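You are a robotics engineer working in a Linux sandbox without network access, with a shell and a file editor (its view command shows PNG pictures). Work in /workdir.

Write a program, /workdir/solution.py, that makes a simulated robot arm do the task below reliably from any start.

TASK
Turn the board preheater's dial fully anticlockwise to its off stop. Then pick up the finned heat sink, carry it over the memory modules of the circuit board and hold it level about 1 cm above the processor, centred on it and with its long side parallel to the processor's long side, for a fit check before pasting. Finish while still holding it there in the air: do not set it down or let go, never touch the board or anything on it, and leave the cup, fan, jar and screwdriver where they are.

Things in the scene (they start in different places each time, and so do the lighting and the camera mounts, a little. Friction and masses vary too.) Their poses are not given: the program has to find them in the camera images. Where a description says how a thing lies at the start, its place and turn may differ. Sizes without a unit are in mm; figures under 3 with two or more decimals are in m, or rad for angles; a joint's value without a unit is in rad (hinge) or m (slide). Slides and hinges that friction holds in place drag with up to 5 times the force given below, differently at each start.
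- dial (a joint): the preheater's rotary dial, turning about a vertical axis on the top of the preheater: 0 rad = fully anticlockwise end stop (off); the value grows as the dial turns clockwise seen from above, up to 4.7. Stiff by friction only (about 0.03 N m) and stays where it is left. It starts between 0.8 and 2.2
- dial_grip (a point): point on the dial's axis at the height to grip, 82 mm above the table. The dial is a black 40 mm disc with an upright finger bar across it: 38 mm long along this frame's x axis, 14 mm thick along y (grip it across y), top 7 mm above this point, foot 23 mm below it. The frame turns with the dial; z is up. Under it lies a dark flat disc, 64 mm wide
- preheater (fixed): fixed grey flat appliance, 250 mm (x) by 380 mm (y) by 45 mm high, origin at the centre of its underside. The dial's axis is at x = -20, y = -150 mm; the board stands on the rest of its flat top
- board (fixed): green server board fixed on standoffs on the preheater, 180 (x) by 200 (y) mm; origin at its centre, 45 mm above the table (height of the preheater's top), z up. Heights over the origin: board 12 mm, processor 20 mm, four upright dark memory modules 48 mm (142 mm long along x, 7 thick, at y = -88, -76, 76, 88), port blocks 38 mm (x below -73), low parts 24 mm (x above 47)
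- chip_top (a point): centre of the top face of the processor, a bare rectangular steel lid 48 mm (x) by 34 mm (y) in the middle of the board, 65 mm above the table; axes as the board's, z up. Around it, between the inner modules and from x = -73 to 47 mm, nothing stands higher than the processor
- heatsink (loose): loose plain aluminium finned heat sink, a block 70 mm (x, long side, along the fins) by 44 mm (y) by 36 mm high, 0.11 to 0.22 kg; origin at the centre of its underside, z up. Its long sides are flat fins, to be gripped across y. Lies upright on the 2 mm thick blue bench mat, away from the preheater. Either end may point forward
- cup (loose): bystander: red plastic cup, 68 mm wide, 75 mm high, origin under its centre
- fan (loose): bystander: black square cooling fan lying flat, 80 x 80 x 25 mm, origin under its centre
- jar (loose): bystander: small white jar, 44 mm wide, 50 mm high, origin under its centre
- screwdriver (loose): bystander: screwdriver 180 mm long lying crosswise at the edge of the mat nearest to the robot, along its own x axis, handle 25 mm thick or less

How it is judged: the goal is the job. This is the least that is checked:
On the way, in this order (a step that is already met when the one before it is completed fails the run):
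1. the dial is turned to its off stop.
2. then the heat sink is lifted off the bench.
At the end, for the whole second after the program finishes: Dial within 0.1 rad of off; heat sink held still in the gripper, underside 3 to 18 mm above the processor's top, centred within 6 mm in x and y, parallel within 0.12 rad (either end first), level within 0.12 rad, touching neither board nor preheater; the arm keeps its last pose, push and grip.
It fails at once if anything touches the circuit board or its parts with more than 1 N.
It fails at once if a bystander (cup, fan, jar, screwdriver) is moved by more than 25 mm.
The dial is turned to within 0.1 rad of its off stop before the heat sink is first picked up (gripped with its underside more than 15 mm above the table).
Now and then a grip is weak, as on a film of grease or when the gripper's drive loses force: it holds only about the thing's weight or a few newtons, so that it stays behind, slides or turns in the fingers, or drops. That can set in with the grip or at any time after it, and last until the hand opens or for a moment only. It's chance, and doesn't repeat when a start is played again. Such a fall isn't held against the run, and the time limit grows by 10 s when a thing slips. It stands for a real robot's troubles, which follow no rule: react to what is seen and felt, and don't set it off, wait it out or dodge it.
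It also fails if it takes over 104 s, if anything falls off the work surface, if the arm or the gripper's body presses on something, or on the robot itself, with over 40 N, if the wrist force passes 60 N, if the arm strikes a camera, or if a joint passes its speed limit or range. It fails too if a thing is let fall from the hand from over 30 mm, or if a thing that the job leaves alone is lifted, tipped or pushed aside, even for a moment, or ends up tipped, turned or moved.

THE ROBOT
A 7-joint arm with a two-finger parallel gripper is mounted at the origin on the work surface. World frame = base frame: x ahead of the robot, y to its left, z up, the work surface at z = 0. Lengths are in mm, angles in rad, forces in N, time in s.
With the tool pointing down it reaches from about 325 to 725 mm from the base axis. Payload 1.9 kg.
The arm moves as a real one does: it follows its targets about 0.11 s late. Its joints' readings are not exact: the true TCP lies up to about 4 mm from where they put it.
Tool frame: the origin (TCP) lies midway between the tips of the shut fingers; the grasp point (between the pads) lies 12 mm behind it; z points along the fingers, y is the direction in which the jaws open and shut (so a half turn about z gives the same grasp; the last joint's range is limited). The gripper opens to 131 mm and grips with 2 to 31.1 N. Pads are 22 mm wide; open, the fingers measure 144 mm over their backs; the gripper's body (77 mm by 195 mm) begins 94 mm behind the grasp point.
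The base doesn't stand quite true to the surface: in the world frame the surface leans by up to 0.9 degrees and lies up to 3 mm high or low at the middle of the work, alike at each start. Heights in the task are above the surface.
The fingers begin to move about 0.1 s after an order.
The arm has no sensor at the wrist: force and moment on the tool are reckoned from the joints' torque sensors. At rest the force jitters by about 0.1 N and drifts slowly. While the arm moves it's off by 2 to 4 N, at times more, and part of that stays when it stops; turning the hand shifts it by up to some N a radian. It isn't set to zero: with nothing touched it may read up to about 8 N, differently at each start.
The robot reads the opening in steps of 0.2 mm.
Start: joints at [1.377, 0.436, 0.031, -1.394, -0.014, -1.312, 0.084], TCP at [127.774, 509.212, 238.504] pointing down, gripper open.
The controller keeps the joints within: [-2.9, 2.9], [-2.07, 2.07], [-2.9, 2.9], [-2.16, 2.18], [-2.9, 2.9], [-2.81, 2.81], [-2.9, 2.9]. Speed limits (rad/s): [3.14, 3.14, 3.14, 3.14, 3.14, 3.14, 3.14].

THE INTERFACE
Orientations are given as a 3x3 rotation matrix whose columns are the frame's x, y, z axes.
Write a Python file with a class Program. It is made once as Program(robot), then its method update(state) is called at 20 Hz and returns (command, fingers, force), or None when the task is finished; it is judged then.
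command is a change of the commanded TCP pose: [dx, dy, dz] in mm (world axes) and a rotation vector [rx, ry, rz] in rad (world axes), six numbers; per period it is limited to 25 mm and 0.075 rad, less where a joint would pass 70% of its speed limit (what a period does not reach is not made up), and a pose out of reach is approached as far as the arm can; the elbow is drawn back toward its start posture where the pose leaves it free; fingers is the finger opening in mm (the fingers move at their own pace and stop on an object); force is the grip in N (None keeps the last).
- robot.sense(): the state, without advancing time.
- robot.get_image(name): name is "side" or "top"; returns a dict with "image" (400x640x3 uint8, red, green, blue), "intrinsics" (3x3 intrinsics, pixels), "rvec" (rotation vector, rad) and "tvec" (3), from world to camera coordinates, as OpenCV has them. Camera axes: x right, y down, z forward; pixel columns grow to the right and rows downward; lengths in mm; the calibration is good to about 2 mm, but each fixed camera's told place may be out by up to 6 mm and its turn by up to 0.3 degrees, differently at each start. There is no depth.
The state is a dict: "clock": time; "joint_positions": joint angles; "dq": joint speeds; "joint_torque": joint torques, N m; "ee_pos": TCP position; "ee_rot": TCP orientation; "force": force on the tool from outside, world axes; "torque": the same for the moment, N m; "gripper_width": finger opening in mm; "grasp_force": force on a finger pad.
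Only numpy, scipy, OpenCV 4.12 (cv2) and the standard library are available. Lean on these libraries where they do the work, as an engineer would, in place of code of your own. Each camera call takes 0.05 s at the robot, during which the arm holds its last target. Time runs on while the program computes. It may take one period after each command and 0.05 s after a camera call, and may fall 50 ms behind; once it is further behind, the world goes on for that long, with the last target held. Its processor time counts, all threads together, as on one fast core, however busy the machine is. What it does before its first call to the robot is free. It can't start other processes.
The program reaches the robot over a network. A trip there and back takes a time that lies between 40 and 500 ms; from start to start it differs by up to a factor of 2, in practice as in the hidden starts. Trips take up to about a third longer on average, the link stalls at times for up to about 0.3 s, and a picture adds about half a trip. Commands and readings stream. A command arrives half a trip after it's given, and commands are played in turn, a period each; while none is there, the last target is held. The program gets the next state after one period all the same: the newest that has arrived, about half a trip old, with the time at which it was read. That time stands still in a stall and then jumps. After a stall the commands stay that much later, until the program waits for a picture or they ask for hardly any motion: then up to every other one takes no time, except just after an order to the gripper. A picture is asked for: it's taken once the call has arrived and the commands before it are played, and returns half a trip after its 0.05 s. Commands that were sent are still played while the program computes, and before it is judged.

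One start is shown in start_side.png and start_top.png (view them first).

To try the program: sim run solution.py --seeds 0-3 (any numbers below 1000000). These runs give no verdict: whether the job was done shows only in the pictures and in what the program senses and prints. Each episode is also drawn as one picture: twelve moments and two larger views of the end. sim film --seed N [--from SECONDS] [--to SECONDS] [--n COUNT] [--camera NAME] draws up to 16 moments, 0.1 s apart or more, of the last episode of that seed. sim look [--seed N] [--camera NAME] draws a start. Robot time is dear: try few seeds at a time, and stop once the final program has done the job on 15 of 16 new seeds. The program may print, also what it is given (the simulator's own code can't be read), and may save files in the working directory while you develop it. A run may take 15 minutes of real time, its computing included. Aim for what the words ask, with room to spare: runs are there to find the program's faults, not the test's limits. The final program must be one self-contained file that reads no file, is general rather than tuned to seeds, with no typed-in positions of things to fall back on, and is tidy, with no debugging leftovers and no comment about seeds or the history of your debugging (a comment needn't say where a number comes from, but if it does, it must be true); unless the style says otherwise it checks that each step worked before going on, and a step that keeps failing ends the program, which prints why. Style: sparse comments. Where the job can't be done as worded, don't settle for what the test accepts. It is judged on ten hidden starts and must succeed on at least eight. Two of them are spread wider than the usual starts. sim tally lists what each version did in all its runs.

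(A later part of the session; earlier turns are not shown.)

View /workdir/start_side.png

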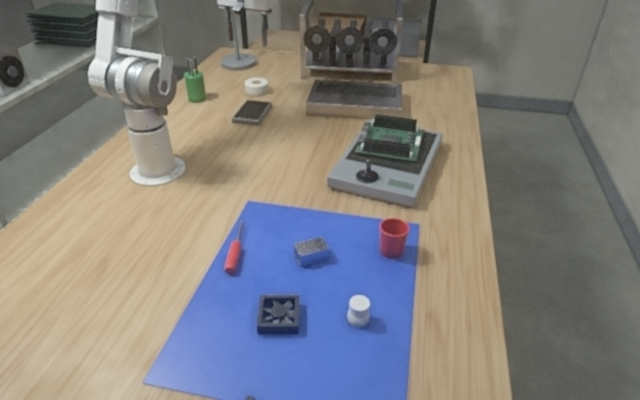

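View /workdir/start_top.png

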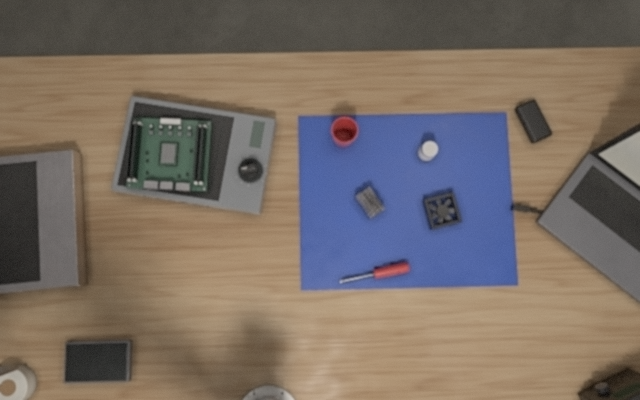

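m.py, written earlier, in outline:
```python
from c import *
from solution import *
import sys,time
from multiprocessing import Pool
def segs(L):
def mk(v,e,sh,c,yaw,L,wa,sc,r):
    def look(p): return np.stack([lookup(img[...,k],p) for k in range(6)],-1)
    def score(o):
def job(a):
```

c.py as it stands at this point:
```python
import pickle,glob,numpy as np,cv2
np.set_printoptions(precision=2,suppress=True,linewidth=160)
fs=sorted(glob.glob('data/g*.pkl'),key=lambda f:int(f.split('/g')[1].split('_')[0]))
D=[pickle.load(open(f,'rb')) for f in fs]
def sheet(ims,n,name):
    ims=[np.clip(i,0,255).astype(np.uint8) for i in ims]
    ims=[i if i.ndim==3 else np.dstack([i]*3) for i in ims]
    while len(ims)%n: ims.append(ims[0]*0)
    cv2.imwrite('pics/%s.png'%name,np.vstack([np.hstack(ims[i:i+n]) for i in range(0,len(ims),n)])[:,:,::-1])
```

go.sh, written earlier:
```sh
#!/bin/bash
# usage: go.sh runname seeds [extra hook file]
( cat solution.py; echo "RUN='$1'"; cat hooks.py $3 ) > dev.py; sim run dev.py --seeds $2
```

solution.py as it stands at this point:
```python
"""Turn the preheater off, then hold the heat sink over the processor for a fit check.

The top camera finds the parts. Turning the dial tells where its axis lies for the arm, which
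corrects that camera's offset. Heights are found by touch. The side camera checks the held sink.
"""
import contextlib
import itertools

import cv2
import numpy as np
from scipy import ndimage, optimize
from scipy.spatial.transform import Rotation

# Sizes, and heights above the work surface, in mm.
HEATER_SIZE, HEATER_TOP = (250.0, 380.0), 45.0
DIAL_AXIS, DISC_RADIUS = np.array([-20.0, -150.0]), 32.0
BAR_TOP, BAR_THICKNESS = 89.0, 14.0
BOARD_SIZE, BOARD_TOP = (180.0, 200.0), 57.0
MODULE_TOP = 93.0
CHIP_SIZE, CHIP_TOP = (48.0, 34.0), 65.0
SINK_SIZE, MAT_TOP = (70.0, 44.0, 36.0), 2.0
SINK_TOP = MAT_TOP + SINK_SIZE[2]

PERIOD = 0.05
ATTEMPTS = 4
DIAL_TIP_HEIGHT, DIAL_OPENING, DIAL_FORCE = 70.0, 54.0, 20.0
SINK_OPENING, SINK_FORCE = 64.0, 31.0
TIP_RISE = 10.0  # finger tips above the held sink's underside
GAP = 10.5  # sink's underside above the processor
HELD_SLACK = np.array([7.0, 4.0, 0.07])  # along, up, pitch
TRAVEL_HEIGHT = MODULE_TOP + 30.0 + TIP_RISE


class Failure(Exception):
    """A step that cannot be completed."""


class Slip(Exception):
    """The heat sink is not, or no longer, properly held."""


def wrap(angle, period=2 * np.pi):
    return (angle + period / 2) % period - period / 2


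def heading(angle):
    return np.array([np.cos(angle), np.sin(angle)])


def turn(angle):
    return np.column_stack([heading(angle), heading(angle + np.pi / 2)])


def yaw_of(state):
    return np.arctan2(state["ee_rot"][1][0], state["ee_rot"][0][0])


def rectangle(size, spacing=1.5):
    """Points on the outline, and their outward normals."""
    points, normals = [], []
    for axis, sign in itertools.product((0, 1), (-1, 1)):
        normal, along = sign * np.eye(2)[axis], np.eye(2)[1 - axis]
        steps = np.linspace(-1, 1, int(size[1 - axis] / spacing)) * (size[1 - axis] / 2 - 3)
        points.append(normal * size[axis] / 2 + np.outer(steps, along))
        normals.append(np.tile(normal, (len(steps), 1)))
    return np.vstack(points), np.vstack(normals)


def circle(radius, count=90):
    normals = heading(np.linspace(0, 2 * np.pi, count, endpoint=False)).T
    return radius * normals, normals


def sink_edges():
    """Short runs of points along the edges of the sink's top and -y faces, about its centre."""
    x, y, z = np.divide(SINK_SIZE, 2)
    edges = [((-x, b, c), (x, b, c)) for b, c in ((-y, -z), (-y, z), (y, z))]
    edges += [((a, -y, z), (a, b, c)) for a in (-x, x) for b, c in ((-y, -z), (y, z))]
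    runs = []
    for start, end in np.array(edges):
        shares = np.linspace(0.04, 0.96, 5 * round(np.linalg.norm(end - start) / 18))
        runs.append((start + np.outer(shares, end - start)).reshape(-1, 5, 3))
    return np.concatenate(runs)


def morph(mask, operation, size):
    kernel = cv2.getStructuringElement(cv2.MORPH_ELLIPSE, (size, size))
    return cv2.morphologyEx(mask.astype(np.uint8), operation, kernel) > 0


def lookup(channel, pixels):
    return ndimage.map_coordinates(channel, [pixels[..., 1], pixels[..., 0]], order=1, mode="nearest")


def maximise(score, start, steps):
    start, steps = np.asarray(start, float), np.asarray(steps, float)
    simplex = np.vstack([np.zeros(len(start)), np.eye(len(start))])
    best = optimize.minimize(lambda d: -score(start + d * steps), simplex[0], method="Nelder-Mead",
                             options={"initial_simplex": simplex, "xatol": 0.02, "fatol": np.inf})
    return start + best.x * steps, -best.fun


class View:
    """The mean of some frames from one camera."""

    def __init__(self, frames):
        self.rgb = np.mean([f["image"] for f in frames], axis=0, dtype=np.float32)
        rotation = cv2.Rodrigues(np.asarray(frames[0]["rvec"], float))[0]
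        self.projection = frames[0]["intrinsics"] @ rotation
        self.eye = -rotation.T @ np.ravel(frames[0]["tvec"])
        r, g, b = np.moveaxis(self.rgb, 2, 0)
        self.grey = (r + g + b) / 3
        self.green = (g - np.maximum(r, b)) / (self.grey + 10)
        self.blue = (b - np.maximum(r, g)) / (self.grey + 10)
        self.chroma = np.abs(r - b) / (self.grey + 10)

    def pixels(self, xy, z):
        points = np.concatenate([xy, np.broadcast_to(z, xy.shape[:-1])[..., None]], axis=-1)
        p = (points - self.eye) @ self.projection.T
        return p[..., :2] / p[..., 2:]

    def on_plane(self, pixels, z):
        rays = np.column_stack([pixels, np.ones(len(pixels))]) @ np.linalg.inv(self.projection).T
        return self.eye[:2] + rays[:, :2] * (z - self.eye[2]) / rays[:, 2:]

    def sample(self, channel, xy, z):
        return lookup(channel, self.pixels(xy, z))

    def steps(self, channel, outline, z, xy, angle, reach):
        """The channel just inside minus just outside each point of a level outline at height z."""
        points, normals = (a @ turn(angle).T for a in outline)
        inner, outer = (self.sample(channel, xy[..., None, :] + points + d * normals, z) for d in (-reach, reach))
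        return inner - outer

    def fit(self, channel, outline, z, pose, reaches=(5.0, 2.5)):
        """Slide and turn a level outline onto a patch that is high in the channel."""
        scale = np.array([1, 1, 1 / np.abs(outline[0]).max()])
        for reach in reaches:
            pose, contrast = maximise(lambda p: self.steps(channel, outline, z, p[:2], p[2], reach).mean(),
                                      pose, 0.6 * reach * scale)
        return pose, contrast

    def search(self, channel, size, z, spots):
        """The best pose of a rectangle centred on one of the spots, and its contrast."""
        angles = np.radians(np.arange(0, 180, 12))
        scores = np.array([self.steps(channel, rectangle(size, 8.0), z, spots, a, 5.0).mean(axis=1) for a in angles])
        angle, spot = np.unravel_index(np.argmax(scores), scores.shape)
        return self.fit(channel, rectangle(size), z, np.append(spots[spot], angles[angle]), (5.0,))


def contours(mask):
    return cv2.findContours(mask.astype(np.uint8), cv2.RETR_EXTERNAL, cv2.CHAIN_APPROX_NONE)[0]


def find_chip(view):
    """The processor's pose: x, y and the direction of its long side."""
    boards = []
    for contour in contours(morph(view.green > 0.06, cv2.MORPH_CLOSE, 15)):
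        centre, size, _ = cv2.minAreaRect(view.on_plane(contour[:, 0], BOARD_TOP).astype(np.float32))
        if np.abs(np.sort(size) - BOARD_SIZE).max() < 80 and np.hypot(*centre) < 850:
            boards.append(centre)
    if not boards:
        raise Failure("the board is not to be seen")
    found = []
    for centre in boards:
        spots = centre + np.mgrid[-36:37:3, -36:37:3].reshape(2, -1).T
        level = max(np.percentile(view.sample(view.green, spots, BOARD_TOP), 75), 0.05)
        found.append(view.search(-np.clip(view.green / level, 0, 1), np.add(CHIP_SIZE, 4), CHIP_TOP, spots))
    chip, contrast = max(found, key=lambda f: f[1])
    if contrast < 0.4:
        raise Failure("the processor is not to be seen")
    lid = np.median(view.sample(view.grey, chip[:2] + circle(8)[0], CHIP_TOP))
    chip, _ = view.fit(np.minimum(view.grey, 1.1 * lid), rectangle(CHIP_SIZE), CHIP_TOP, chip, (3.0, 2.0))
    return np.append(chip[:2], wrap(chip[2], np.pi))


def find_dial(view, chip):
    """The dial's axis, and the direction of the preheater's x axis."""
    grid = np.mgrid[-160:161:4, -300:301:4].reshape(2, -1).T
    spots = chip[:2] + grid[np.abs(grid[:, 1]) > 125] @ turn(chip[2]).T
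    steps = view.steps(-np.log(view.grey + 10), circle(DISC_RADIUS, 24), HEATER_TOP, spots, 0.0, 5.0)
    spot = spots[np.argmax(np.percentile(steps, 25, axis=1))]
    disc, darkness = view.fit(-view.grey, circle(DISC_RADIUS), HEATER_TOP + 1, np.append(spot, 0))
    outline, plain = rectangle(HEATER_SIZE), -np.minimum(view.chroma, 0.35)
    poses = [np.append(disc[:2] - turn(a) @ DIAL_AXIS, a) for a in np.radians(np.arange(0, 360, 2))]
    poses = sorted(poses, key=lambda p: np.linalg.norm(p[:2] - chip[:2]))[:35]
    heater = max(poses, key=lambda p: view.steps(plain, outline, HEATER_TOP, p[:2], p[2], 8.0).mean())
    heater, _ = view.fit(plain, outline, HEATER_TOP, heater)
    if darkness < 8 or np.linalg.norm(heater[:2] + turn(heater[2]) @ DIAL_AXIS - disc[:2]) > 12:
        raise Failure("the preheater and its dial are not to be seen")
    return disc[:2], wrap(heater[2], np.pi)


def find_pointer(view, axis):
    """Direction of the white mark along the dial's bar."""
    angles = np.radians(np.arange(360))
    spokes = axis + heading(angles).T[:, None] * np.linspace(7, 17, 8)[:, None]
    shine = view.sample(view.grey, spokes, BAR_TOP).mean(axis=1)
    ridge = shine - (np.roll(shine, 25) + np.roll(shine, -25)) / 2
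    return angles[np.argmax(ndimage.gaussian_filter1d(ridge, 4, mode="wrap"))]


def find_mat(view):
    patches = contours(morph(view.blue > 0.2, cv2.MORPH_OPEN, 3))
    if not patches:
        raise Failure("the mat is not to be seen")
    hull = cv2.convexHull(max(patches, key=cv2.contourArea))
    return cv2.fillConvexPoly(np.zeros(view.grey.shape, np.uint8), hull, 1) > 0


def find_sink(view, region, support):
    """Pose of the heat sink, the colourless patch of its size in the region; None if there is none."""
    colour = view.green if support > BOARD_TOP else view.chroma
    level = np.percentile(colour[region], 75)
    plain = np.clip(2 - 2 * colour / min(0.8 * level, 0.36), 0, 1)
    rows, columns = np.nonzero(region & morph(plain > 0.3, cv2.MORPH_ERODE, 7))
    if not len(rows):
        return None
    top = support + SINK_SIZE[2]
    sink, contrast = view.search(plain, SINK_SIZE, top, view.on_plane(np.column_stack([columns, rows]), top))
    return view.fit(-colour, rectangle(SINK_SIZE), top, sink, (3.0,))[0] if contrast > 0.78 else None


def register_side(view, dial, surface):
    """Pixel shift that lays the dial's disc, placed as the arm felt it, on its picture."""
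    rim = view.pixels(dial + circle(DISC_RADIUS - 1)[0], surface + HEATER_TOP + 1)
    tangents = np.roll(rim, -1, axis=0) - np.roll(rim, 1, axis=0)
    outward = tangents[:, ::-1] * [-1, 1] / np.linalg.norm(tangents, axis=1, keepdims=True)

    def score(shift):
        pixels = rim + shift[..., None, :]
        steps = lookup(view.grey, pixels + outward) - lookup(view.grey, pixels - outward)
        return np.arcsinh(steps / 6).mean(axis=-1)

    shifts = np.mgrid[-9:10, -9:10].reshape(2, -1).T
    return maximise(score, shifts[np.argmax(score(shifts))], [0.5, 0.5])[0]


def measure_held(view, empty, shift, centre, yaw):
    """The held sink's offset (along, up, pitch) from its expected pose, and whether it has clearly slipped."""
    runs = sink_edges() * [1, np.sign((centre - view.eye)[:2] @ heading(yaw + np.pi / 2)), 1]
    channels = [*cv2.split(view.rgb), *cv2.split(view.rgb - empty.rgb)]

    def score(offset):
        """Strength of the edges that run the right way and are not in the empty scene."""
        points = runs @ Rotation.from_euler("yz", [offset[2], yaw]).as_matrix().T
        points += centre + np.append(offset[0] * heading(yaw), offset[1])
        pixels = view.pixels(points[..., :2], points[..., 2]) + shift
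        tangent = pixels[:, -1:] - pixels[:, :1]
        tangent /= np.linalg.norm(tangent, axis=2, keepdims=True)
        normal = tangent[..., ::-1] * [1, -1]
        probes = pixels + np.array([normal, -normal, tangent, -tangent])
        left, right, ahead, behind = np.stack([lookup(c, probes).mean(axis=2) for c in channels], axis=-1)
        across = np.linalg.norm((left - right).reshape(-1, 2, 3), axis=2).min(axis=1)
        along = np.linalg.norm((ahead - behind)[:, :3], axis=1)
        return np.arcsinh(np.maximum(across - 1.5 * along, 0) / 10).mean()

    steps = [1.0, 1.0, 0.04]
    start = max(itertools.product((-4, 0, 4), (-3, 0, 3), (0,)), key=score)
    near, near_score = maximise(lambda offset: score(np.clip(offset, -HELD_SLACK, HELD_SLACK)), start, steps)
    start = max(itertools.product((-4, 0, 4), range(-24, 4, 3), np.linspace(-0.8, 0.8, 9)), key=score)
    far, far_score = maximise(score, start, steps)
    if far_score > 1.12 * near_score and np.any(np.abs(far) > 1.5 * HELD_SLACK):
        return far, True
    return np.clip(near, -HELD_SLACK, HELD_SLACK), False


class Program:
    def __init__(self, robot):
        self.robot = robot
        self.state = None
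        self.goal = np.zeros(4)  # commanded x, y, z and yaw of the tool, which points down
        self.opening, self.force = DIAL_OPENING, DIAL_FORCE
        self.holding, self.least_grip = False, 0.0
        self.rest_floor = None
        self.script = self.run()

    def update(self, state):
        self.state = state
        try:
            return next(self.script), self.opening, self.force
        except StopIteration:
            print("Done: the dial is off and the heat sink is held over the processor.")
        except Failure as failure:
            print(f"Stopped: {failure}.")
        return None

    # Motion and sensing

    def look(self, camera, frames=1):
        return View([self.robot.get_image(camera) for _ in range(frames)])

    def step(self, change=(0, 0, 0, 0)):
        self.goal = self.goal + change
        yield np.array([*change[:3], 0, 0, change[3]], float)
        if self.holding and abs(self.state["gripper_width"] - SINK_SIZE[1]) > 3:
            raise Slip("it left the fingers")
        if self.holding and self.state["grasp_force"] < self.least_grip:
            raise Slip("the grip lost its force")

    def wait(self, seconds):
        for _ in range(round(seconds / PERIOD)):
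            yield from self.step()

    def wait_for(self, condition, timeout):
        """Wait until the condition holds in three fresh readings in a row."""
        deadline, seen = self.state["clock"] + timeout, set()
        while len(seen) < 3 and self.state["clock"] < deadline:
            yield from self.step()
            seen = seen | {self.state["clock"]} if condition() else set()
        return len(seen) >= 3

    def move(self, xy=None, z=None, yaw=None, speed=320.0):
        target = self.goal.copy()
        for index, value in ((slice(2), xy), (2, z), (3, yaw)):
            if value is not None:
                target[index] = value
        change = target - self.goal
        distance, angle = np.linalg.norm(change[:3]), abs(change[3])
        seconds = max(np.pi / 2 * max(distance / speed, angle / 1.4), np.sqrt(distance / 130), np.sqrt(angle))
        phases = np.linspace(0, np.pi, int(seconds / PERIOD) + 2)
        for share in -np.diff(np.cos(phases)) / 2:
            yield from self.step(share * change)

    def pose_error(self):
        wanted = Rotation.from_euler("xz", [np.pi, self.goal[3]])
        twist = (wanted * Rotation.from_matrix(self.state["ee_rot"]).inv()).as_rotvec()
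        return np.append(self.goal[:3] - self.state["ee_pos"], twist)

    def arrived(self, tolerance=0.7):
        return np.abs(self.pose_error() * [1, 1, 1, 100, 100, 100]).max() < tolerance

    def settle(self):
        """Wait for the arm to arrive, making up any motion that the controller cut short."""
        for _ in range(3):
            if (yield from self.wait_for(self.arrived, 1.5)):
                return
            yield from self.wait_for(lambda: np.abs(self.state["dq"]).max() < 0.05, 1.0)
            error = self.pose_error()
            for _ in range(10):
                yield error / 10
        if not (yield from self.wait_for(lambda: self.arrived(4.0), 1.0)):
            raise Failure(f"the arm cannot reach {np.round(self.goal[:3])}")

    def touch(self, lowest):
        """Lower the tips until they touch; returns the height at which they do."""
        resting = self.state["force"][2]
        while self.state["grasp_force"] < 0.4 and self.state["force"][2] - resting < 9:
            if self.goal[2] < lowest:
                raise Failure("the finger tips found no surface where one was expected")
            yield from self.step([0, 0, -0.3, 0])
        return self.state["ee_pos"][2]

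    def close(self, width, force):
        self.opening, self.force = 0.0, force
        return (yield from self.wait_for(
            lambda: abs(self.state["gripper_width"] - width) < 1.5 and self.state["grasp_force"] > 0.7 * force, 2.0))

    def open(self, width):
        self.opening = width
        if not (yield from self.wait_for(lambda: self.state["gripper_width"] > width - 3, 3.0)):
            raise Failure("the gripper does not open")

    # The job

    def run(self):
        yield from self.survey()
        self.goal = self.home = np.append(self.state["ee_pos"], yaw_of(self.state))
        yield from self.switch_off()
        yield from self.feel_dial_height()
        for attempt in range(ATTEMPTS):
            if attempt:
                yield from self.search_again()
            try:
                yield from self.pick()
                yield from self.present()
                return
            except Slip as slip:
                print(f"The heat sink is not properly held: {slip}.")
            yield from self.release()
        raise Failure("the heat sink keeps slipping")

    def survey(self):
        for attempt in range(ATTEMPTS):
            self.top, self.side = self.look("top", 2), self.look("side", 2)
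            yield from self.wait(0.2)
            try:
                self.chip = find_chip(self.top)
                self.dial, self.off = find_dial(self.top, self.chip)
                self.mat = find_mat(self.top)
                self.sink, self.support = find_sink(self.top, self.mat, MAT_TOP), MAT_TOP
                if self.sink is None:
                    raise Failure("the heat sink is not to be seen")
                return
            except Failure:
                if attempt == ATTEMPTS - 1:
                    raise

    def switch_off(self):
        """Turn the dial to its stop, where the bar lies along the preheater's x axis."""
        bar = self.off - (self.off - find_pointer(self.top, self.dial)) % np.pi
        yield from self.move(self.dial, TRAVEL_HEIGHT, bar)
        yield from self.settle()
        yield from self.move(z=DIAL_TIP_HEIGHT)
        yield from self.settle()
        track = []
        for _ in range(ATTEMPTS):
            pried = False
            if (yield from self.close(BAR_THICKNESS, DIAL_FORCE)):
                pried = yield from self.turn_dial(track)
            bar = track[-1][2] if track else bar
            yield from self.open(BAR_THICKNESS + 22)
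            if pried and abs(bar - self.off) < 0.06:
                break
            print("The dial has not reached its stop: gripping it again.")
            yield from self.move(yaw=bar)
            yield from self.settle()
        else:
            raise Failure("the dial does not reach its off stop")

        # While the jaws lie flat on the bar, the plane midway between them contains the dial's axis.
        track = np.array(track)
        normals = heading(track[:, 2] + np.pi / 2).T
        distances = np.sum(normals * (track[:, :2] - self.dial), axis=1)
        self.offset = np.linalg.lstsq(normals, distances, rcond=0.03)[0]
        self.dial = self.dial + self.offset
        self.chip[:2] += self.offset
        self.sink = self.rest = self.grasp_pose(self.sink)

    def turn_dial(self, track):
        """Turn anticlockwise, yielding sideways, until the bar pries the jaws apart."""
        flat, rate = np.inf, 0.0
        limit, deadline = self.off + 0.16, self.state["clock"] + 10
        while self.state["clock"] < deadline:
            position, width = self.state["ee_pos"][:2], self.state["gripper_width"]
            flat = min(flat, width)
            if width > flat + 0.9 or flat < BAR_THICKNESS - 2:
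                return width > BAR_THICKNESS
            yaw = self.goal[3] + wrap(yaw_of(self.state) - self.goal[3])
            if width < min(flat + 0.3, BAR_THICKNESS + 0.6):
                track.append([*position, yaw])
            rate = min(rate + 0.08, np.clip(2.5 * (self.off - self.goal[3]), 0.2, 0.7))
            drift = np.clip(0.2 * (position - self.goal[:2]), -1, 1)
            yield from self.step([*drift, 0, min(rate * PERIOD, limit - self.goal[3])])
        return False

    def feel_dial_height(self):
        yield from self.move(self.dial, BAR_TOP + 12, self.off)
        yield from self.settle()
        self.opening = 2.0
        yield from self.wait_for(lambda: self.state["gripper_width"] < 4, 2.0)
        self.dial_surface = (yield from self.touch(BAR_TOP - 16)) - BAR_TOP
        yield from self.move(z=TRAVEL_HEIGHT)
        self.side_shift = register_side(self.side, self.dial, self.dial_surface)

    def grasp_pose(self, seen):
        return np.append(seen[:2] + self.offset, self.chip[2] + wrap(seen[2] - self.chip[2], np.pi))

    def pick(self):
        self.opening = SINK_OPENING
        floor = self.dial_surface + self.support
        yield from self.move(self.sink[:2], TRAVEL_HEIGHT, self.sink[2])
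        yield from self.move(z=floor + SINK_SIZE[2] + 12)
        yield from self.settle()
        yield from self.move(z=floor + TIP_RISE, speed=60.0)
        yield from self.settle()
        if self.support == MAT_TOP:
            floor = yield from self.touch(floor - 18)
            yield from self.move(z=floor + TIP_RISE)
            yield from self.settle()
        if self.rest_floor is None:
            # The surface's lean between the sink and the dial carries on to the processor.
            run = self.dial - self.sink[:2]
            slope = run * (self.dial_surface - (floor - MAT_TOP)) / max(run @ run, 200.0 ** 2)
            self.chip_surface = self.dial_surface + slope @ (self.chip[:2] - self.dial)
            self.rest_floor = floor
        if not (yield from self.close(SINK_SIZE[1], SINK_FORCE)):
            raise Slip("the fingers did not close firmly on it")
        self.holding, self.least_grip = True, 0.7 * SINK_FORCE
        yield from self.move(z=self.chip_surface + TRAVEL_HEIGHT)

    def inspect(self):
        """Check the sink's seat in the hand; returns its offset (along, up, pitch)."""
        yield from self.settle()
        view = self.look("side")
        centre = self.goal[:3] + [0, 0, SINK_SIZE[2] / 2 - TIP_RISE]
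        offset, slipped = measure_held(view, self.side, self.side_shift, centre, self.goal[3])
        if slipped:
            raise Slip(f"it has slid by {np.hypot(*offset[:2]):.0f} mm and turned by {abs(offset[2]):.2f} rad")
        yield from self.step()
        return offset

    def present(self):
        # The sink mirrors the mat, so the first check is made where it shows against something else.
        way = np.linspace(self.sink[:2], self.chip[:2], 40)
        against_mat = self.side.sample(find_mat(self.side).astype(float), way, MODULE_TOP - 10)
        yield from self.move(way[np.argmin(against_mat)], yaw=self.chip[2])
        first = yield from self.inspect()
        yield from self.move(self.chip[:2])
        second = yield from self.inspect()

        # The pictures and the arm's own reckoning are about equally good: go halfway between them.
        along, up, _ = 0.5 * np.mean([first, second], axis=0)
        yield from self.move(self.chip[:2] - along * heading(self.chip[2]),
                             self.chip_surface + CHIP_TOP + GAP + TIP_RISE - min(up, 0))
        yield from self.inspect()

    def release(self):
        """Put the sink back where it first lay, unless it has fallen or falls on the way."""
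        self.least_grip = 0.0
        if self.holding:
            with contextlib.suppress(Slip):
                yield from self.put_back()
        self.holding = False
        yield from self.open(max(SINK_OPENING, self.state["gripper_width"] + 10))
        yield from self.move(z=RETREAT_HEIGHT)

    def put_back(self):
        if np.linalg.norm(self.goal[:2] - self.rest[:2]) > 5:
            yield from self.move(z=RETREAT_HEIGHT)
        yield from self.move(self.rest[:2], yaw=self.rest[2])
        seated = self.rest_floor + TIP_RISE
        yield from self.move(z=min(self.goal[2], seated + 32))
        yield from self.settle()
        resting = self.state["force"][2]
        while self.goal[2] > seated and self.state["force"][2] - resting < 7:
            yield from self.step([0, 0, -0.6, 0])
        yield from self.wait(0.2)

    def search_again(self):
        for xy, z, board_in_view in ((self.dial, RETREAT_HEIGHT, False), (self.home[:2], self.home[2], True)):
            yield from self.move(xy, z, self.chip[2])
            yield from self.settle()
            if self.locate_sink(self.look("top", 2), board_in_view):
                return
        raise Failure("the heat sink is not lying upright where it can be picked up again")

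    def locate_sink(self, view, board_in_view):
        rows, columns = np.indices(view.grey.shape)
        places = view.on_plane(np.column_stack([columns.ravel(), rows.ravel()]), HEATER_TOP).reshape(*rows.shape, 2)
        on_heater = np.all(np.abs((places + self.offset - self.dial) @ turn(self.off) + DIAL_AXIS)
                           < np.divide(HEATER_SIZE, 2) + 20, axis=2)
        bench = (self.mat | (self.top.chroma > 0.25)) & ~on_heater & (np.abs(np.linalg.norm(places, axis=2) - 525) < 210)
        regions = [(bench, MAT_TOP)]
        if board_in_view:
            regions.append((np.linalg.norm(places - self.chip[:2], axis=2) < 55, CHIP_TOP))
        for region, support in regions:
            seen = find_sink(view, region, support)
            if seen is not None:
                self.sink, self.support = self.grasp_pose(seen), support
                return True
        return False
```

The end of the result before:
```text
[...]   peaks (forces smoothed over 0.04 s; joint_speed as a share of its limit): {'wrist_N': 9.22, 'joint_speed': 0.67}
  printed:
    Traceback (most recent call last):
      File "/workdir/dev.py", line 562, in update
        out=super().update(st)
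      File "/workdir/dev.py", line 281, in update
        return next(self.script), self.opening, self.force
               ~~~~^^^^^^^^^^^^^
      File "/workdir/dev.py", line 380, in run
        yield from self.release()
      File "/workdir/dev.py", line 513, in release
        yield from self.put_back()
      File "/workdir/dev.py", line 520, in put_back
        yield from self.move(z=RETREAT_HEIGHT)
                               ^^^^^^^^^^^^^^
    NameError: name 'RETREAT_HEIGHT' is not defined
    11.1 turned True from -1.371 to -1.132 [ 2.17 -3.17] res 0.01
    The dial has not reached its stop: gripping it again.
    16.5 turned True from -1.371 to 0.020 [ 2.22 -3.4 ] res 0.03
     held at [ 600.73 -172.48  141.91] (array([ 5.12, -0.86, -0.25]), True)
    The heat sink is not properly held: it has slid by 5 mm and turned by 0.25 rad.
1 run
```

```bash
cd /workdir; python3 - <<'E'
s=open('solution.py').read()
s=s.replace('''30.0 + TIP_RISE
''','''30.0 + TIP_RISE
RETREAT_HEIGHT = TRAVEL_HEIGHT + 20.0
''')
s=s.replace('''TRAVEL_HEIGHT, self.sink[2])
''','''TRAVEL_HEIGHT, self.sink[2])
        yield from self.settle()
''')
s=s.replace('''yaw=self.rest[2])
''','''yaw=self.rest[2])
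        yield from self.settle()
''')
open('solution.py','w').write(s)
import solution,builtins,dis,types
def walk(c):
    for i in dis.get_instructions(c):
        if i.opname=='LOAD_GLOBAL' and not hasattr(solution,i.argval) and not hasattr(builtins,i.argval): print('undefined',i.argval)
    for k in c.co_consts:
        if isinstance(k,types.CodeType): walk(k)
walk(compile(s,'s','exec'))
exec(s.replace('    if far_score > 1.12','    if np.any(np.abs(far) > 1.5 * HELD_SLACK): print(centre.round(),far.round(2),round(far_score/near_score,2))\n    if far_score > 1.12'))
import m
for f in m.F: measure_held(*f[1:])
import pickle
log=pickle.load(open('logs/r_61581_c.pkl','rb'))[0];x=max(log,key=lambda s:s['joint_positions'][3]);print(x['ee_pos'],x['joint_positions'])
E
./go.sh i 12 inj.py | grep -v drawn
```

```text
[ 553. -141.  139.] [ 2.91 -2.32  0.21] 0.97
[652. 243. 107.] [ 0.14  1.9  -0.18] 1.22
[677.23 182.88 131.63] [ 0.23  0.92  0.23 -0.82 -0.18 -1.41  0.5 ]
seed 12: ran (88.13 s, 0.44 s of it while the program computed)
  peaks (forces smoothed over 0.04 s; joint_speed as a share of its limit): {'wrist_N': 13.88, 'joint_speed': 0.64}
  printed:
    11.1 turned True from -1.371 to -1.126 [ 2.17 -3.17] res 0.01
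    The dial has not reached its stop: gripping it again.
    16.4 turned True from -1.371 to 0.028 [ 2.23 -3.39] res 0.04
     held at [ 600.73 -172.47  141.89] (array([ 5.31, -0.85, -0.25]), True)
    The heat sink is not properly held: it has slid by 5 mm and turned by 0.25 rad.
     held at [ 604.4  -170.86  141.89] (array([ 4.02, -8.59,  0.21]), True)
    The heat sink is not properly held: it has slid by 9 mm and turned by 0.21 rad.
     held at [ 603.46 -170.7   141.89] (array([ 7.  , -1.74, -0.01]), False)
     held at [504.01 176.59 141.89] (array([ 7.  , -2.72, -0.07]), False)
     held at [500.62 177.47  95.51] (array([ 4.38, -1.54,  0.01]), False)
    Done: the dial is off and the heat sink is held over the processor.
    {'goal': [500.62, 177.47, 87.51, -0.25], 'least_grip': 21.7, 'rest_floor': 2.3, 'chip': [504.01, 176.59, -0.25], 'dial': [457.7, -7.62], 'off': -0.16, 'sink': [633.29, -274.89, -0.48], 'support': 2.0, 'home': [125.91, 506.52, 231.56, 1.33], 'offset': [2.23, -3.39], 'rest': [629.75, -277.19, -0.45], 'dial_surface': 0.72, 'side_shift': [-3.82, -1.15], 'chip_surface': 0.89}
    key 61908
1 run
```

```bash
cd /workdir; cat > m3.py <<'E'
from m import *
def j(i): return measure_held(*F[i][1:])[0]
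with Pool(4) as P:R=P.map(j,range(len(F)))
A=[];b=[]
for k in sorted({f[0] for f in F}):
    V=pickle.load(open('logs/r_%s.pkl'%k,'rb'))[2];h=heading(V['sink'][2]);d=V['sink'][:2]-V['dial'];dc=(V['chip'][:2]-V['dial'])
    b.append(np.mean([r[0] for f,r in zip(F,R) if f[0]==k]));A.append([h@d/100,1,h[1]]);print(k,np.array(A[-1]),round(b[-1],1))
A=np.array(A);b=np.array(b)
for c in([0,1],[2,1],[0,1,2]):
    x=np.linalg.lstsq(A[:,c],b)[0];r=A[:,c]@x-b;print(c,x,np.sqrt(np.diag(np.linalg.inv(A[:,c].T@A[:,c])))*r.std(ddof=len(c)),r.std(),b.std())
E
OMP_NUM_THREADS=1 python3 m3.py
```

```text
2651_c [ 2.56  1.   -0.91] 3.7
2974_c [-0.76  1.   -0.25] 0.9
42170_c [ 0.57  1.   -0.94] 4.7
5185_c [-2.73  1.    0.82] -2.6
52899_c [-0.04  1.   -0.47] 2.5
54268_a [ 1.55  1.   -0.88] 3.5
54316_c [-2.97  1.    0.85] -1.9
61581_c [ 0.05  1.   -0.55] 2.0
61908_c [ 2.77  1.   -0.46] 7.0
62984_a [ 0.85  1.   -0.52] 0.9
64262_b [-0.56  1.    0.25] 0.9
82184_a [-3.54  1.    1.  ] 1.0
84998_b [-1.1   1.    0.88] 0.1
92240_a [-1.3   1.    0.47] 1.3
[0, 1] [1.06 2.07] [0.21 0.4 ] 1.3699223265709861 2.4115973389394036
[2, 1] [-2.53  1.59] [0.67 0.47] 1.6261300630668005 2.4115973389394036
[0, 1, 2] [ 0.96  2.02 -0.32] [0.45 0.46 1.18] 1.365270224135595 2.4115973389394036
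```

```bash
cd /workdir; cat > m4.py <<'E'
from m import *
def rect(f,y):
    _,v,e,sh,c,yaw=f;g=(np.arange(500)+.5)/5-50;X,Z=np.meshgrid(g,20-g)
    p=(v.pixels(c[:2]+X[...,None]*heading(yaw)+y*heading(yaw+np.pi/2),c[2]+Z)+sh).astype(np.float32)
    return cv2.remap(v.rgb,p[...,0],p[...,1],cv2.INTER_CUBIC)
ims=[]
def fin(im,pts):
    im=np.ascontiguousarray(np.clip((im-im.mean())*2+128,0,255).astype(np.uint8))
    for q in pts:cv2.circle(im,(int((q[0]+50)*5),int(q[1]*5)),1,(255,255,0),-1)
    ims.append(im)
for sel in(lambda c:c[1]<0,lambda c:c[1]>0 and c[2]>120,lambda c:c[2]<100):
    fin(np.mean([rect(f,-25) for f in F if sel(f[4])],0),[(q[0],70-q[1]) for q in rectangle((70,36),3)[0]]+[(x,z) for x in(-11,11) for z in range(0,78,3)])
dd=[];cc=[];bb=[]
for k in sorted({f[0] for f in F}):
    V=pickle.load(open('logs/r_%s.pkl'%k,'rb'))[2];f=[f for f in F if f[0]==k][0];g=(np.arange(500)+.5)/5-50
    G=np.stack(np.meshgrid(g,-g),-1)
    for L,xy,z,a in((dd,V['dial'],46+V['dial_surface'],0),(cc,V['chip'][:2],65+V['chip_surface'],V['chip'][2]),(bb,V['dial'],89+V['dial_surface'],0)):
        p=(f[2].pixels(xy+G@turn(a).T,z)+f[3]).astype(np.float32);L.append(cv2.remap(f[2].rgb,p[...,0],p[...,1],cv2.INTER_CUBIC))
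fin(np.mean(dd,0),circle(31)[0]+[0,50]);fin(np.mean(cc,0),rectangle(CHIP_SIZE,3)[0]+[0,50]);fin(np.mean(bb,0),circle(19)[0]+[0,50])
sheet(ims,3,'z')
E
python3 m4.py
```

View /workdir/pics/z.png

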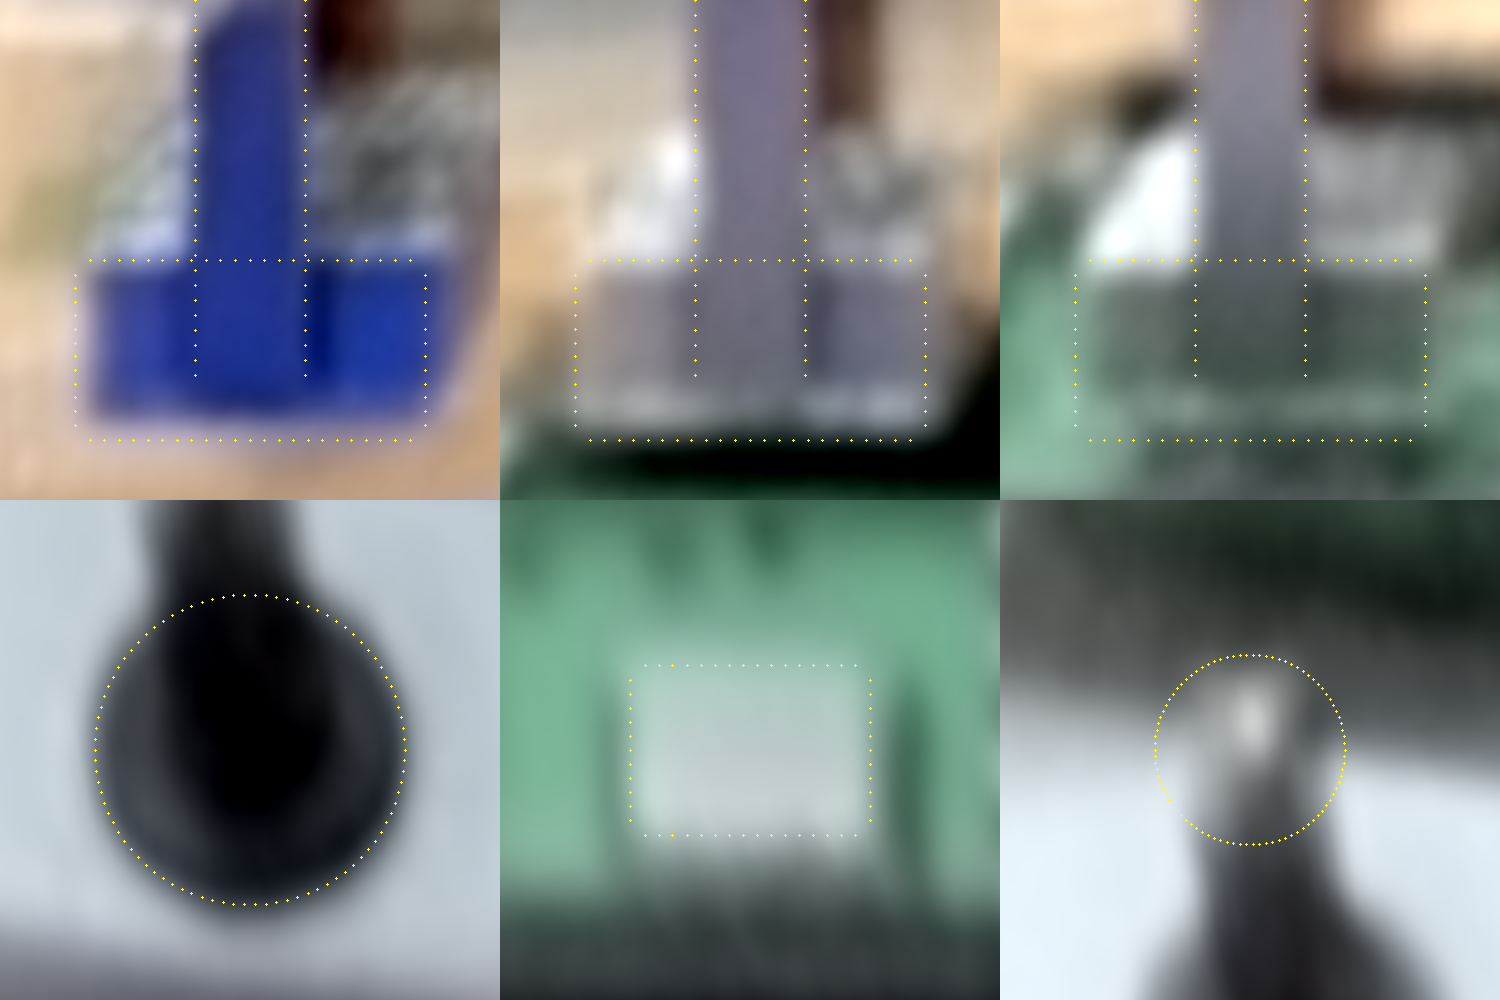

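```bash
cd /workdir; python3 - <<'E'
s=open('solution.py').read()
def rep(a,b):
    global s
    assert a in s,a
    s=s.replace(a,b)
rep('''PERIOD = 0.05
''','''TOP_SCALE = 1.008  # the top camera was measured to show distances a little short

PERIOD = 0.05
''')
rep('70.0, 54.0, 20.0','70.0, 58.0, 20.0')
rep('''        self.offset = np.linalg.lstsq(normals, distances, rcond=0.03)[0]
        self.dial = self.dial + self.offset
        self.chip[:2] += self.offset
''','''        self.dial_seen = self.dial
        self.dial = self.dial + np.linalg.lstsq(normals, distances, rcond=0.03)[0]
        self.chip[:2] = self.for_arm(self.chip[:2])
''')
rep('''    def grasp_pose(self, seen):
        return np.append(seen[:2] + self.offset,''','''    def for_arm(self, seen):
        """A place seen by the top camera, in the arm's coordinates."""
        return self.dial + TOP_SCALE * (seen - self.dial_seen)

    def grasp_pose(self, seen):
        return np.append(self.for_arm(seen[:2]),''')
rep('''        # The pictures and the arm's own reckoning are about equally good: go halfway between them.
        along, up, _ = 0.5 *''','''        # Blend what the pictures show with the arm's own reckoning.
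        along, up, _ = 0.55 *''')
s=s[:s.index('    def locate_sink')]+'''    def locate_sink(self, view, board_in_view):
        """Look for the sink on the bench within reach, then on the processor."""
        places = self.for_arm(view.places(HEATER_TOP))
        from_heater = np.abs((places - self.dial) @ turn(self.off) + DIAL_AXIS) - np.divide(HEATER_SIZE, 2)
        radius = np.linalg.norm(places, axis=2)
        bench = (self.mat | (self.top.chroma > 0.25)) & (from_heater.max(axis=2) > 20)
        seen = find_sink(view, bench & (radius > REACH[0]) & (radius < REACH[1]), MAT_TOP)
        if seen is not None:
            self.sink, self.support = self.grasp_pose(seen), MAT_TOP
            return True
        if board_in_view:
            places = self.for_arm(view.places(CHIP_TOP + SINK_SIZE[2]))
            seen = find_sink(view, np.linalg.norm(places - self.chip[:2], axis=2) < 55, CHIP_TOP)
            # Further from the middle, the fingers would meet the memory modules.
            if seen is not None and np.linalg.norm(self.for_arm(seen[:2]) - self.chip[:2]) < 25:
                self.sink, self.support = self.grasp_pose(seen), CHIP_TOP
                return True
        return False
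'''
rep('''    def sample(self''','''    def places(self, z):
        rows, columns = np.indices(self.grey.shape)
        return self.on_plane(np.column_stack([columns.ravel(), rows.ravel()]), z).reshape(*rows.shape, 2)

    def sample(self''')
rep('''    level = np.percentile(colour[region], 75)
    plain = np.clip(2 - 2 * colour / min(0.8 * level, 0.36), 0, 1)
    rows, columns = np.nonzero(region & morph(plain > 0.3, cv2.MORPH_ERODE, 7))
    if not len(rows):
        return None
    top = support + SINK_SIZE[2]
    sink, contrast = view.search(plain, SINK_SIZE, top, view.on_plane(np.column_stack([columns, rows]), top))
''','''    level = np.clip(0.8 * np.percentile(colour[region], 75), 0.04, 0.36)
    plain = np.clip(2 - 2 * colour / level, 0, 1)
    top = support + SINK_SIZE[2]
    spots = view.places(top)[region & morph(plain > 0.3, cv2.MORPH_ERODE, 7)]
    if not len(spots):
        return None
    sink, contrast = view.search(plain, SINK_SIZE, top, spots)
''')
rep('ATTEMPTS = 4\n','ATTEMPTS = 4\nREACH = (310.0, 770.0)\n')
open('solution.py','w').write(s)
E
cat > t.py <<'E'
from c import *
from solution import *
import time
for f in ['2651_c','84998_b','61908_c','2974_c','5185_c']:
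    log,pics,V=pickle.load(open('logs/r_%s.pkl'%f,'rb'))
    p=Program(None);vars(p).update(V);p.dial_seen=V['dial']-V['offset'];p.top=View(pics[0][1]);p.mat=find_mat(p.top)
    for cam,fr,st,h in pics[2:]:
        if cam=='top':t=time.time();print(f,h,p.locate_sink(View(fr),True),p.sink,p.support,round(time.time()-t,2))
E
python3 t.py; sed -n '1,45p;265,540p' solution.py
```

```text
2651_c False True [ 578.62 -240.     -1.13] 2.0 0.75
2651_c True False [ 578.62 -240.     -1.13] 2.0 0.96
84998_b False True [ 670.65 -207.85    1.07] 2.0 0.42
84998_b True False [ 670.65 -207.85    1.07] 2.0 0.88
61908_c False True [ 633.36 -276.22   -0.49] 2.0 0.15
61908_c False True [ 633.55 -276.34   -0.48] 2.0 0.15
61908_c False True [ 633.95 -276.36   -0.47] 2.0 0.15
61908_c False True [ 633.46 -276.5    -0.48] 2.0 0.15
61908_c False True [ 633.47 -276.68   -0.46] 2.0 0.15
2974_c True False [ 392.59 -324.17   -0.25] 2.0 0.79
5185_c True False [ 561.74 -279.27    0.95] 2.0 0.81
"""Turn the preheater off, then hold the heat sink over the processor for a fit check.

The top camera finds the parts. Turning the dial tells where its axis lies for the arm, which
corrects that camera's offset. Heights are found by touch. The side camera checks the held sink.
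"""
import contextlib
import itertools

import cv2
import numpy as np
from scipy import ndimage, optimize
from scipy.spatial.transform import Rotation

# Sizes, and heights above the work surface, in mm.
HEATER_SIZE, HEATER_TOP = (250.0, 380.0), 45.0
DIAL_AXIS, DISC_RADIUS = np.array([-20.0, -150.0]), 32.0
BAR_TOP, BAR_THICKNESS = 89.0, 14.0
BOARD_SIZE, BOARD_TOP = (180.0, 200.0), 57.0
MODULE_TOP = 93.0
CHIP_SIZE, CHIP_TOP = (48.0, 34.0), 65.0
SINK_SIZE, MAT_TOP = (70.0, 44.0, 36.0), 2.0
SINK_TOP = MAT_TOP + SINK_SIZE[2]

TOP_SCALE = 1.008  # the top camera was measured to show distances a little short

PERIOD = 0.05
ATTEMPTS = 4
REACH = (310.0, 770.0)
DIAL_TIP_HEIGHT, DIAL_OPENING, DIAL_FORCE = 70.0, 58.0, 20.0
SINK_OPENING, SINK_FORCE = 64.0, 31.0
TIP_RISE = 10.0  # finger tips above the held sink's underside
GAP = 10.5  # sink's underside above the processor
HELD_SLACK = np.array([7.0, 4.0, 0.07])  # along, up, pitch
TRAVEL_HEIGHT = MODULE_TOP + 30.0 + TIP_RISE
RETREAT_HEIGHT = TRAVEL_HEIGHT + 20.0


class Failure(Exception):
    """A step that cannot be completed."""


class Slip(Exception):
    """The heat sink is not, or no longer, properly held."""



    steps = [1.0, 1.0, 0.04]
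    start = max(itertools.product((-4, 0, 4), (-3, 0, 3), (0,)), key=score)
    near, near_score = maximise(lambda offset: score(np.clip(offset, -HELD_SLACK, HELD_SLACK)), start, steps)
    start = max(itertools.product((-4, 0, 4), range(-24, 4, 3), np.linspace(-0.8, 0.8, 9)), key=score)
    far, far_score = maximise(score, start, steps)
    if far_score > 1.12 * near_score and np.any(np.abs(far) > 1.5 * HELD_SLACK):
        return far, True
    return np.clip(near, -HELD_SLACK, HELD_SLACK), False


class Program:
    def __init__(self, robot):
        self.robot = robot
        self.state = None
        self.goal = np.zeros(4)  # commanded x, y, z and yaw of the tool, which points down
        self.opening, self.force = DIAL_OPENING, DIAL_FORCE
        self.holding, self.least_grip = False, 0.0
        self.rest_floor = None
        self.script = self.run()

    def update(self, state):
        self.state = state
        try:
            return next(self.script), self.opening, self.force
        except StopIteration:
            print("Done: the dial is off and the heat sink is held over the processor.")
        except Failure as failure:
            print(f"Stopped: {failure}.")
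        return None

    # Motion and sensing

    def look(self, camera, frames=1):
        return View([self.robot.get_image(camera) for _ in range(frames)])

    def step(self, change=(0, 0, 0, 0)):
        self.goal = self.goal + change
        yield np.array([*change[:3], 0, 0, change[3]], float)
        if self.holding and abs(self.state["gripper_width"] - SINK_SIZE[1]) > 3:
            raise Slip("it left the fingers")
        if self.holding and self.state["grasp_force"] < self.least_grip:
            raise Slip("the grip lost its force")

    def wait(self, seconds):
        for _ in range(round(seconds / PERIOD)):
            yield from self.step()

    def wait_for(self, condition, timeout):
        """Wait until the condition holds in three fresh readings in a row."""
        deadline, seen = self.state["clock"] + timeout, set()
        while len(seen) < 3 and self.state["clock"] < deadline:
            yield from self.step()
            seen = seen | {self.state["clock"]} if condition() else set()
        return len(seen) >= 3

    def move(self, xy=None, z=None, yaw=None, speed=320.0):
        target = self.goal.copy()
        for index, value in ((slice(2), xy), (2, z), (3, yaw)):
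            if value is not None:
                target[index] = value
        change = target - self.goal
        distance, angle = np.linalg.norm(change[:3]), abs(change[3])
        seconds = max(np.pi / 2 * max(distance / speed, angle / 1.4), np.sqrt(distance / 130), np.sqrt(angle))
        phases = np.linspace(0, np.pi, int(seconds / PERIOD) + 2)
        for share in -np.diff(np.cos(phases)) / 2:
            yield from self.step(share * change)

    def pose_error(self):
        wanted = Rotation.from_euler("xz", [np.pi, self.goal[3]])
        twist = (wanted * Rotation.from_matrix(self.state["ee_rot"]).inv()).as_rotvec()
        return np.append(self.goal[:3] - self.state["ee_pos"], twist)

    def arrived(self, tolerance=0.7):
        return np.abs(self.pose_error() * [1, 1, 1, 100, 100, 100]).max() < tolerance

    def settle(self):
        """Wait for the arm to arrive, making up any motion that the controller cut short."""
        for _ in range(3):
            if (yield from self.wait_for(self.arrived, 1.5)):
                return
            yield from self.wait_for(lambda: np.abs(self.state["dq"]).max() < 0.05, 1.0)
            error = self.pose_error()
            for _ in range(10):
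                yield error / 10
        if not (yield from self.wait_for(lambda: self.arrived(4.0), 1.0)):
            raise Failure(f"the arm cannot reach {np.round(self.goal[:3])}")

    def touch(self, lowest):
        """Lower the tips until they touch; returns the height at which they do."""
        resting = self.state["force"][2]
        while self.state["grasp_force"] < 0.4 and self.state["force"][2] - resting < 9:
            if self.goal[2] < lowest:
                raise Failure("the finger tips found no surface where one was expected")
            yield from self.step([0, 0, -0.3, 0])
        return self.state["ee_pos"][2]

    def close(self, width, force):
        self.opening, self.force = 0.0, force
        return (yield from self.wait_for(
            lambda: abs(self.state["gripper_width"] - width) < 1.5 and self.state["grasp_force"] > 0.7 * force, 2.0))

    def open(self, width):
        self.opening = width
        if not (yield from self.wait_for(lambda: self.state["gripper_width"] > width - 3, 3.0)):
            raise Failure("the gripper does not open")

    # The job

    def run(self):
        yield from self.survey()
        self.goal = self.home = np.append(self.state["ee_pos"], yaw_of(self.state))
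        yield from self.switch_off()
        yield from self.feel_dial_height()
        for attempt in range(ATTEMPTS):
            if attempt:
                yield from self.search_again()
            try:
                yield from self.pick()
                yield from self.present()
                return
            except Slip as slip:
                print(f"The heat sink is not properly held: {slip}.")
            yield from self.release()
        raise Failure("the heat sink keeps slipping")

    def survey(self):
        for attempt in range(ATTEMPTS):
            self.top, self.side = self.look("top", 2), self.look("side", 2)
            yield from self.wait(0.2)
            try:
                self.chip = find_chip(self.top)
                self.dial, self.off = find_dial(self.top, self.chip)
                self.mat = find_mat(self.top)
                self.sink, self.support = find_sink(self.top, self.mat, MAT_TOP), MAT_TOP
                if self.sink is None:
                    raise Failure("the heat sink is not to be seen")
                return
            except Failure:
                if attempt == ATTEMPTS - 1:
                    raise

    def switch_off(self):
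        """Turn the dial to its stop, where the bar lies along the preheater's x axis."""
        bar = self.off - (self.off - find_pointer(self.top, self.dial)) % np.pi
        yield from self.move(self.dial, TRAVEL_HEIGHT, bar)
        yield from self.settle()
        yield from self.move(z=DIAL_TIP_HEIGHT)
        yield from self.settle()
        track = []
        for _ in range(ATTEMPTS):
            pried = False
            if (yield from self.close(BAR_THICKNESS, DIAL_FORCE)):
                pried = yield from self.turn_dial(track)
            bar = track[-1][2] if track else bar
            yield from self.open(BAR_THICKNESS + 22)
            if pried and abs(bar - self.off) < 0.06:
                break
            print("The dial has not reached its stop: gripping it again.")
            yield from self.move(yaw=bar)
            yield from self.settle()
        else:
            raise Failure("the dial does not reach its off stop")

        # While the jaws lie flat on the bar, the plane midway between them contains the dial's axis.
        track = np.array(track)
        normals = heading(track[:, 2] + np.pi / 2).T
        distances = np.sum(normals * (track[:, :2] - self.dial), axis=1)
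        self.dial_seen = self.dial
        self.dial = self.dial + np.linalg.lstsq(normals, distances, rcond=0.03)[0]
        self.chip[:2] = self.for_arm(self.chip[:2])
        self.sink = self.rest = self.grasp_pose(self.sink)

    def turn_dial(self, track):
        """Turn anticlockwise, yielding sideways, until the bar pries the jaws apart."""
        flat, rate = np.inf, 0.0
        limit, deadline = self.off + 0.16, self.state["clock"] + 10
        while self.state["clock"] < deadline:
            position, width = self.state["ee_pos"][:2], self.state["gripper_width"]
            flat = min(flat, width)
            if width > flat + 0.9 or flat < BAR_THICKNESS - 2:
                return width > BAR_THICKNESS
            yaw = self.goal[3] + wrap(yaw_of(self.state) - self.goal[3])
            if width < min(flat + 0.3, BAR_THICKNESS + 0.6):
                track.append([*position, yaw])
            rate = min(rate + 0.08, np.clip(2.5 * (self.off - self.goal[3]), 0.2, 0.7))
            drift = np.clip(0.2 * (position - self.goal[:2]), -1, 1)
            yield from self.step([*drift, 0, min(rate * PERIOD, limit - self.goal[3])])
        return False

    def feel_dial_height(self):
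        yield from self.move(self.dial, BAR_TOP + 12, self.off)
        yield from self.settle()
        self.opening = 2.0
        yield from self.wait_for(lambda: self.state["gripper_width"] < 4, 2.0)
        self.dial_surface = (yield from self.touch(BAR_TOP - 16)) - BAR_TOP
        yield from self.move(z=TRAVEL_HEIGHT)
        self.side_shift = register_side(self.side, self.dial, self.dial_surface)

    def for_arm(self, seen):
        """A place seen by the top camera, in the arm's coordinates."""
        return self.dial + TOP_SCALE * (seen - self.dial_seen)

    def grasp_pose(self, seen):
        return np.append(self.for_arm(seen[:2]), self.chip[2] + wrap(seen[2] - self.chip[2], np.pi))

    def pick(self):
        self.opening = SINK_OPENING
        floor = self.dial_surface + self.support
        yield from self.move(self.sink[:2], TRAVEL_HEIGHT, self.sink[2])
        yield from self.settle()
        yield from self.move(z=floor + SINK_SIZE[2] + 12)
        yield from self.settle()
        yield from self.move(z=floor + TIP_RISE, speed=60.0)
        yield from self.settle()
        if self.support == MAT_TOP:
            floor = yield from self.touch(floor - 18)
            yield from self.move(z=floor + TIP_RISE)
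            yield from self.settle()
        if self.rest_floor is None:
            # The surface's lean between the sink and the dial carries on to the processor.
            run = self.dial - self.sink[:2]
            slope = run * (self.dial_surface - (floor - MAT_TOP)) / max(run @ run, 200.0 ** 2)
            self.chip_surface = self.dial_surface + slope @ (self.chip[:2] - self.dial)
            self.rest_floor = floor
        if not (yield from self.close(SINK_SIZE[1], SINK_FORCE)):
            raise Slip("the fingers did not close firmly on it")
        self.holding, self.least_grip = True, 0.7 * SINK_FORCE
        yield from self.move(z=self.chip_surface + TRAVEL_HEIGHT)

    def inspect(self):
        """Check the sink's seat in the hand; returns its offset (along, up, pitch)."""
        yield from self.settle()
        view = self.look("side")
        centre = self.goal[:3] + [0, 0, SINK_SIZE[2] / 2 - TIP_RISE]
        offset, slipped = measure_held(view, self.side, self.side_shift, centre, self.goal[3])
        if slipped:
            raise Slip(f"it has slid by {np.hypot(*offset[:2]):.0f} mm and turned by {abs(offset[2]):.2f} rad")
        yield from self.step()
        return offset

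    def present(self):
        # The sink mirrors the mat, so the first check is made where it shows against something else.
        way = np.linspace(self.sink[:2], self.chip[:2], 40)
        against_mat = self.side.sample(find_mat(self.side).astype(float), way, MODULE_TOP - 10)
        yield from self.move(way[np.argmin(against_mat)], yaw=self.chip[2])
        first = yield from self.inspect()
        yield from self.move(self.chip[:2])
        second = yield from self.inspect()

        # Blend what the pictures show with the arm's own reckoning.
        along, up, _ = 0.55 * np.mean([first, second], axis=0)
        yield from self.move(self.chip[:2] - along * heading(self.chip[2]),
                             self.chip_surface + CHIP_TOP + GAP + TIP_RISE - min(up, 0))
        yield from self.inspect()

    def release(self):
        """Put the sink back where it first lay, unless it has fallen or falls on the way."""
        self.least_grip = 0.0
        if self.holding:
            with contextlib.suppress(Slip):
                yield from self.put_back()
        self.holding = False
        yield from self.open(max(SINK_OPENING, self.state["gripper_width"] + 10))
        yield from self.move(z=RETREAT_HEIGHT)

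    def put_back(self):
        if np.linalg.norm(self.goal[:2] - self.rest[:2]) > 5:
            yield from self.move(z=RETREAT_HEIGHT)
        yield from self.move(self.rest[:2], yaw=self.rest[2])
        yield from self.settle()
        seated = self.rest_floor + TIP_RISE
        yield from self.move(z=min(self.goal[2], seated + 32))
        yield from self.settle()
        resting = self.state["force"][2]
        while self.goal[2] > seated and self.state["force"][2] - resting < 7:
```

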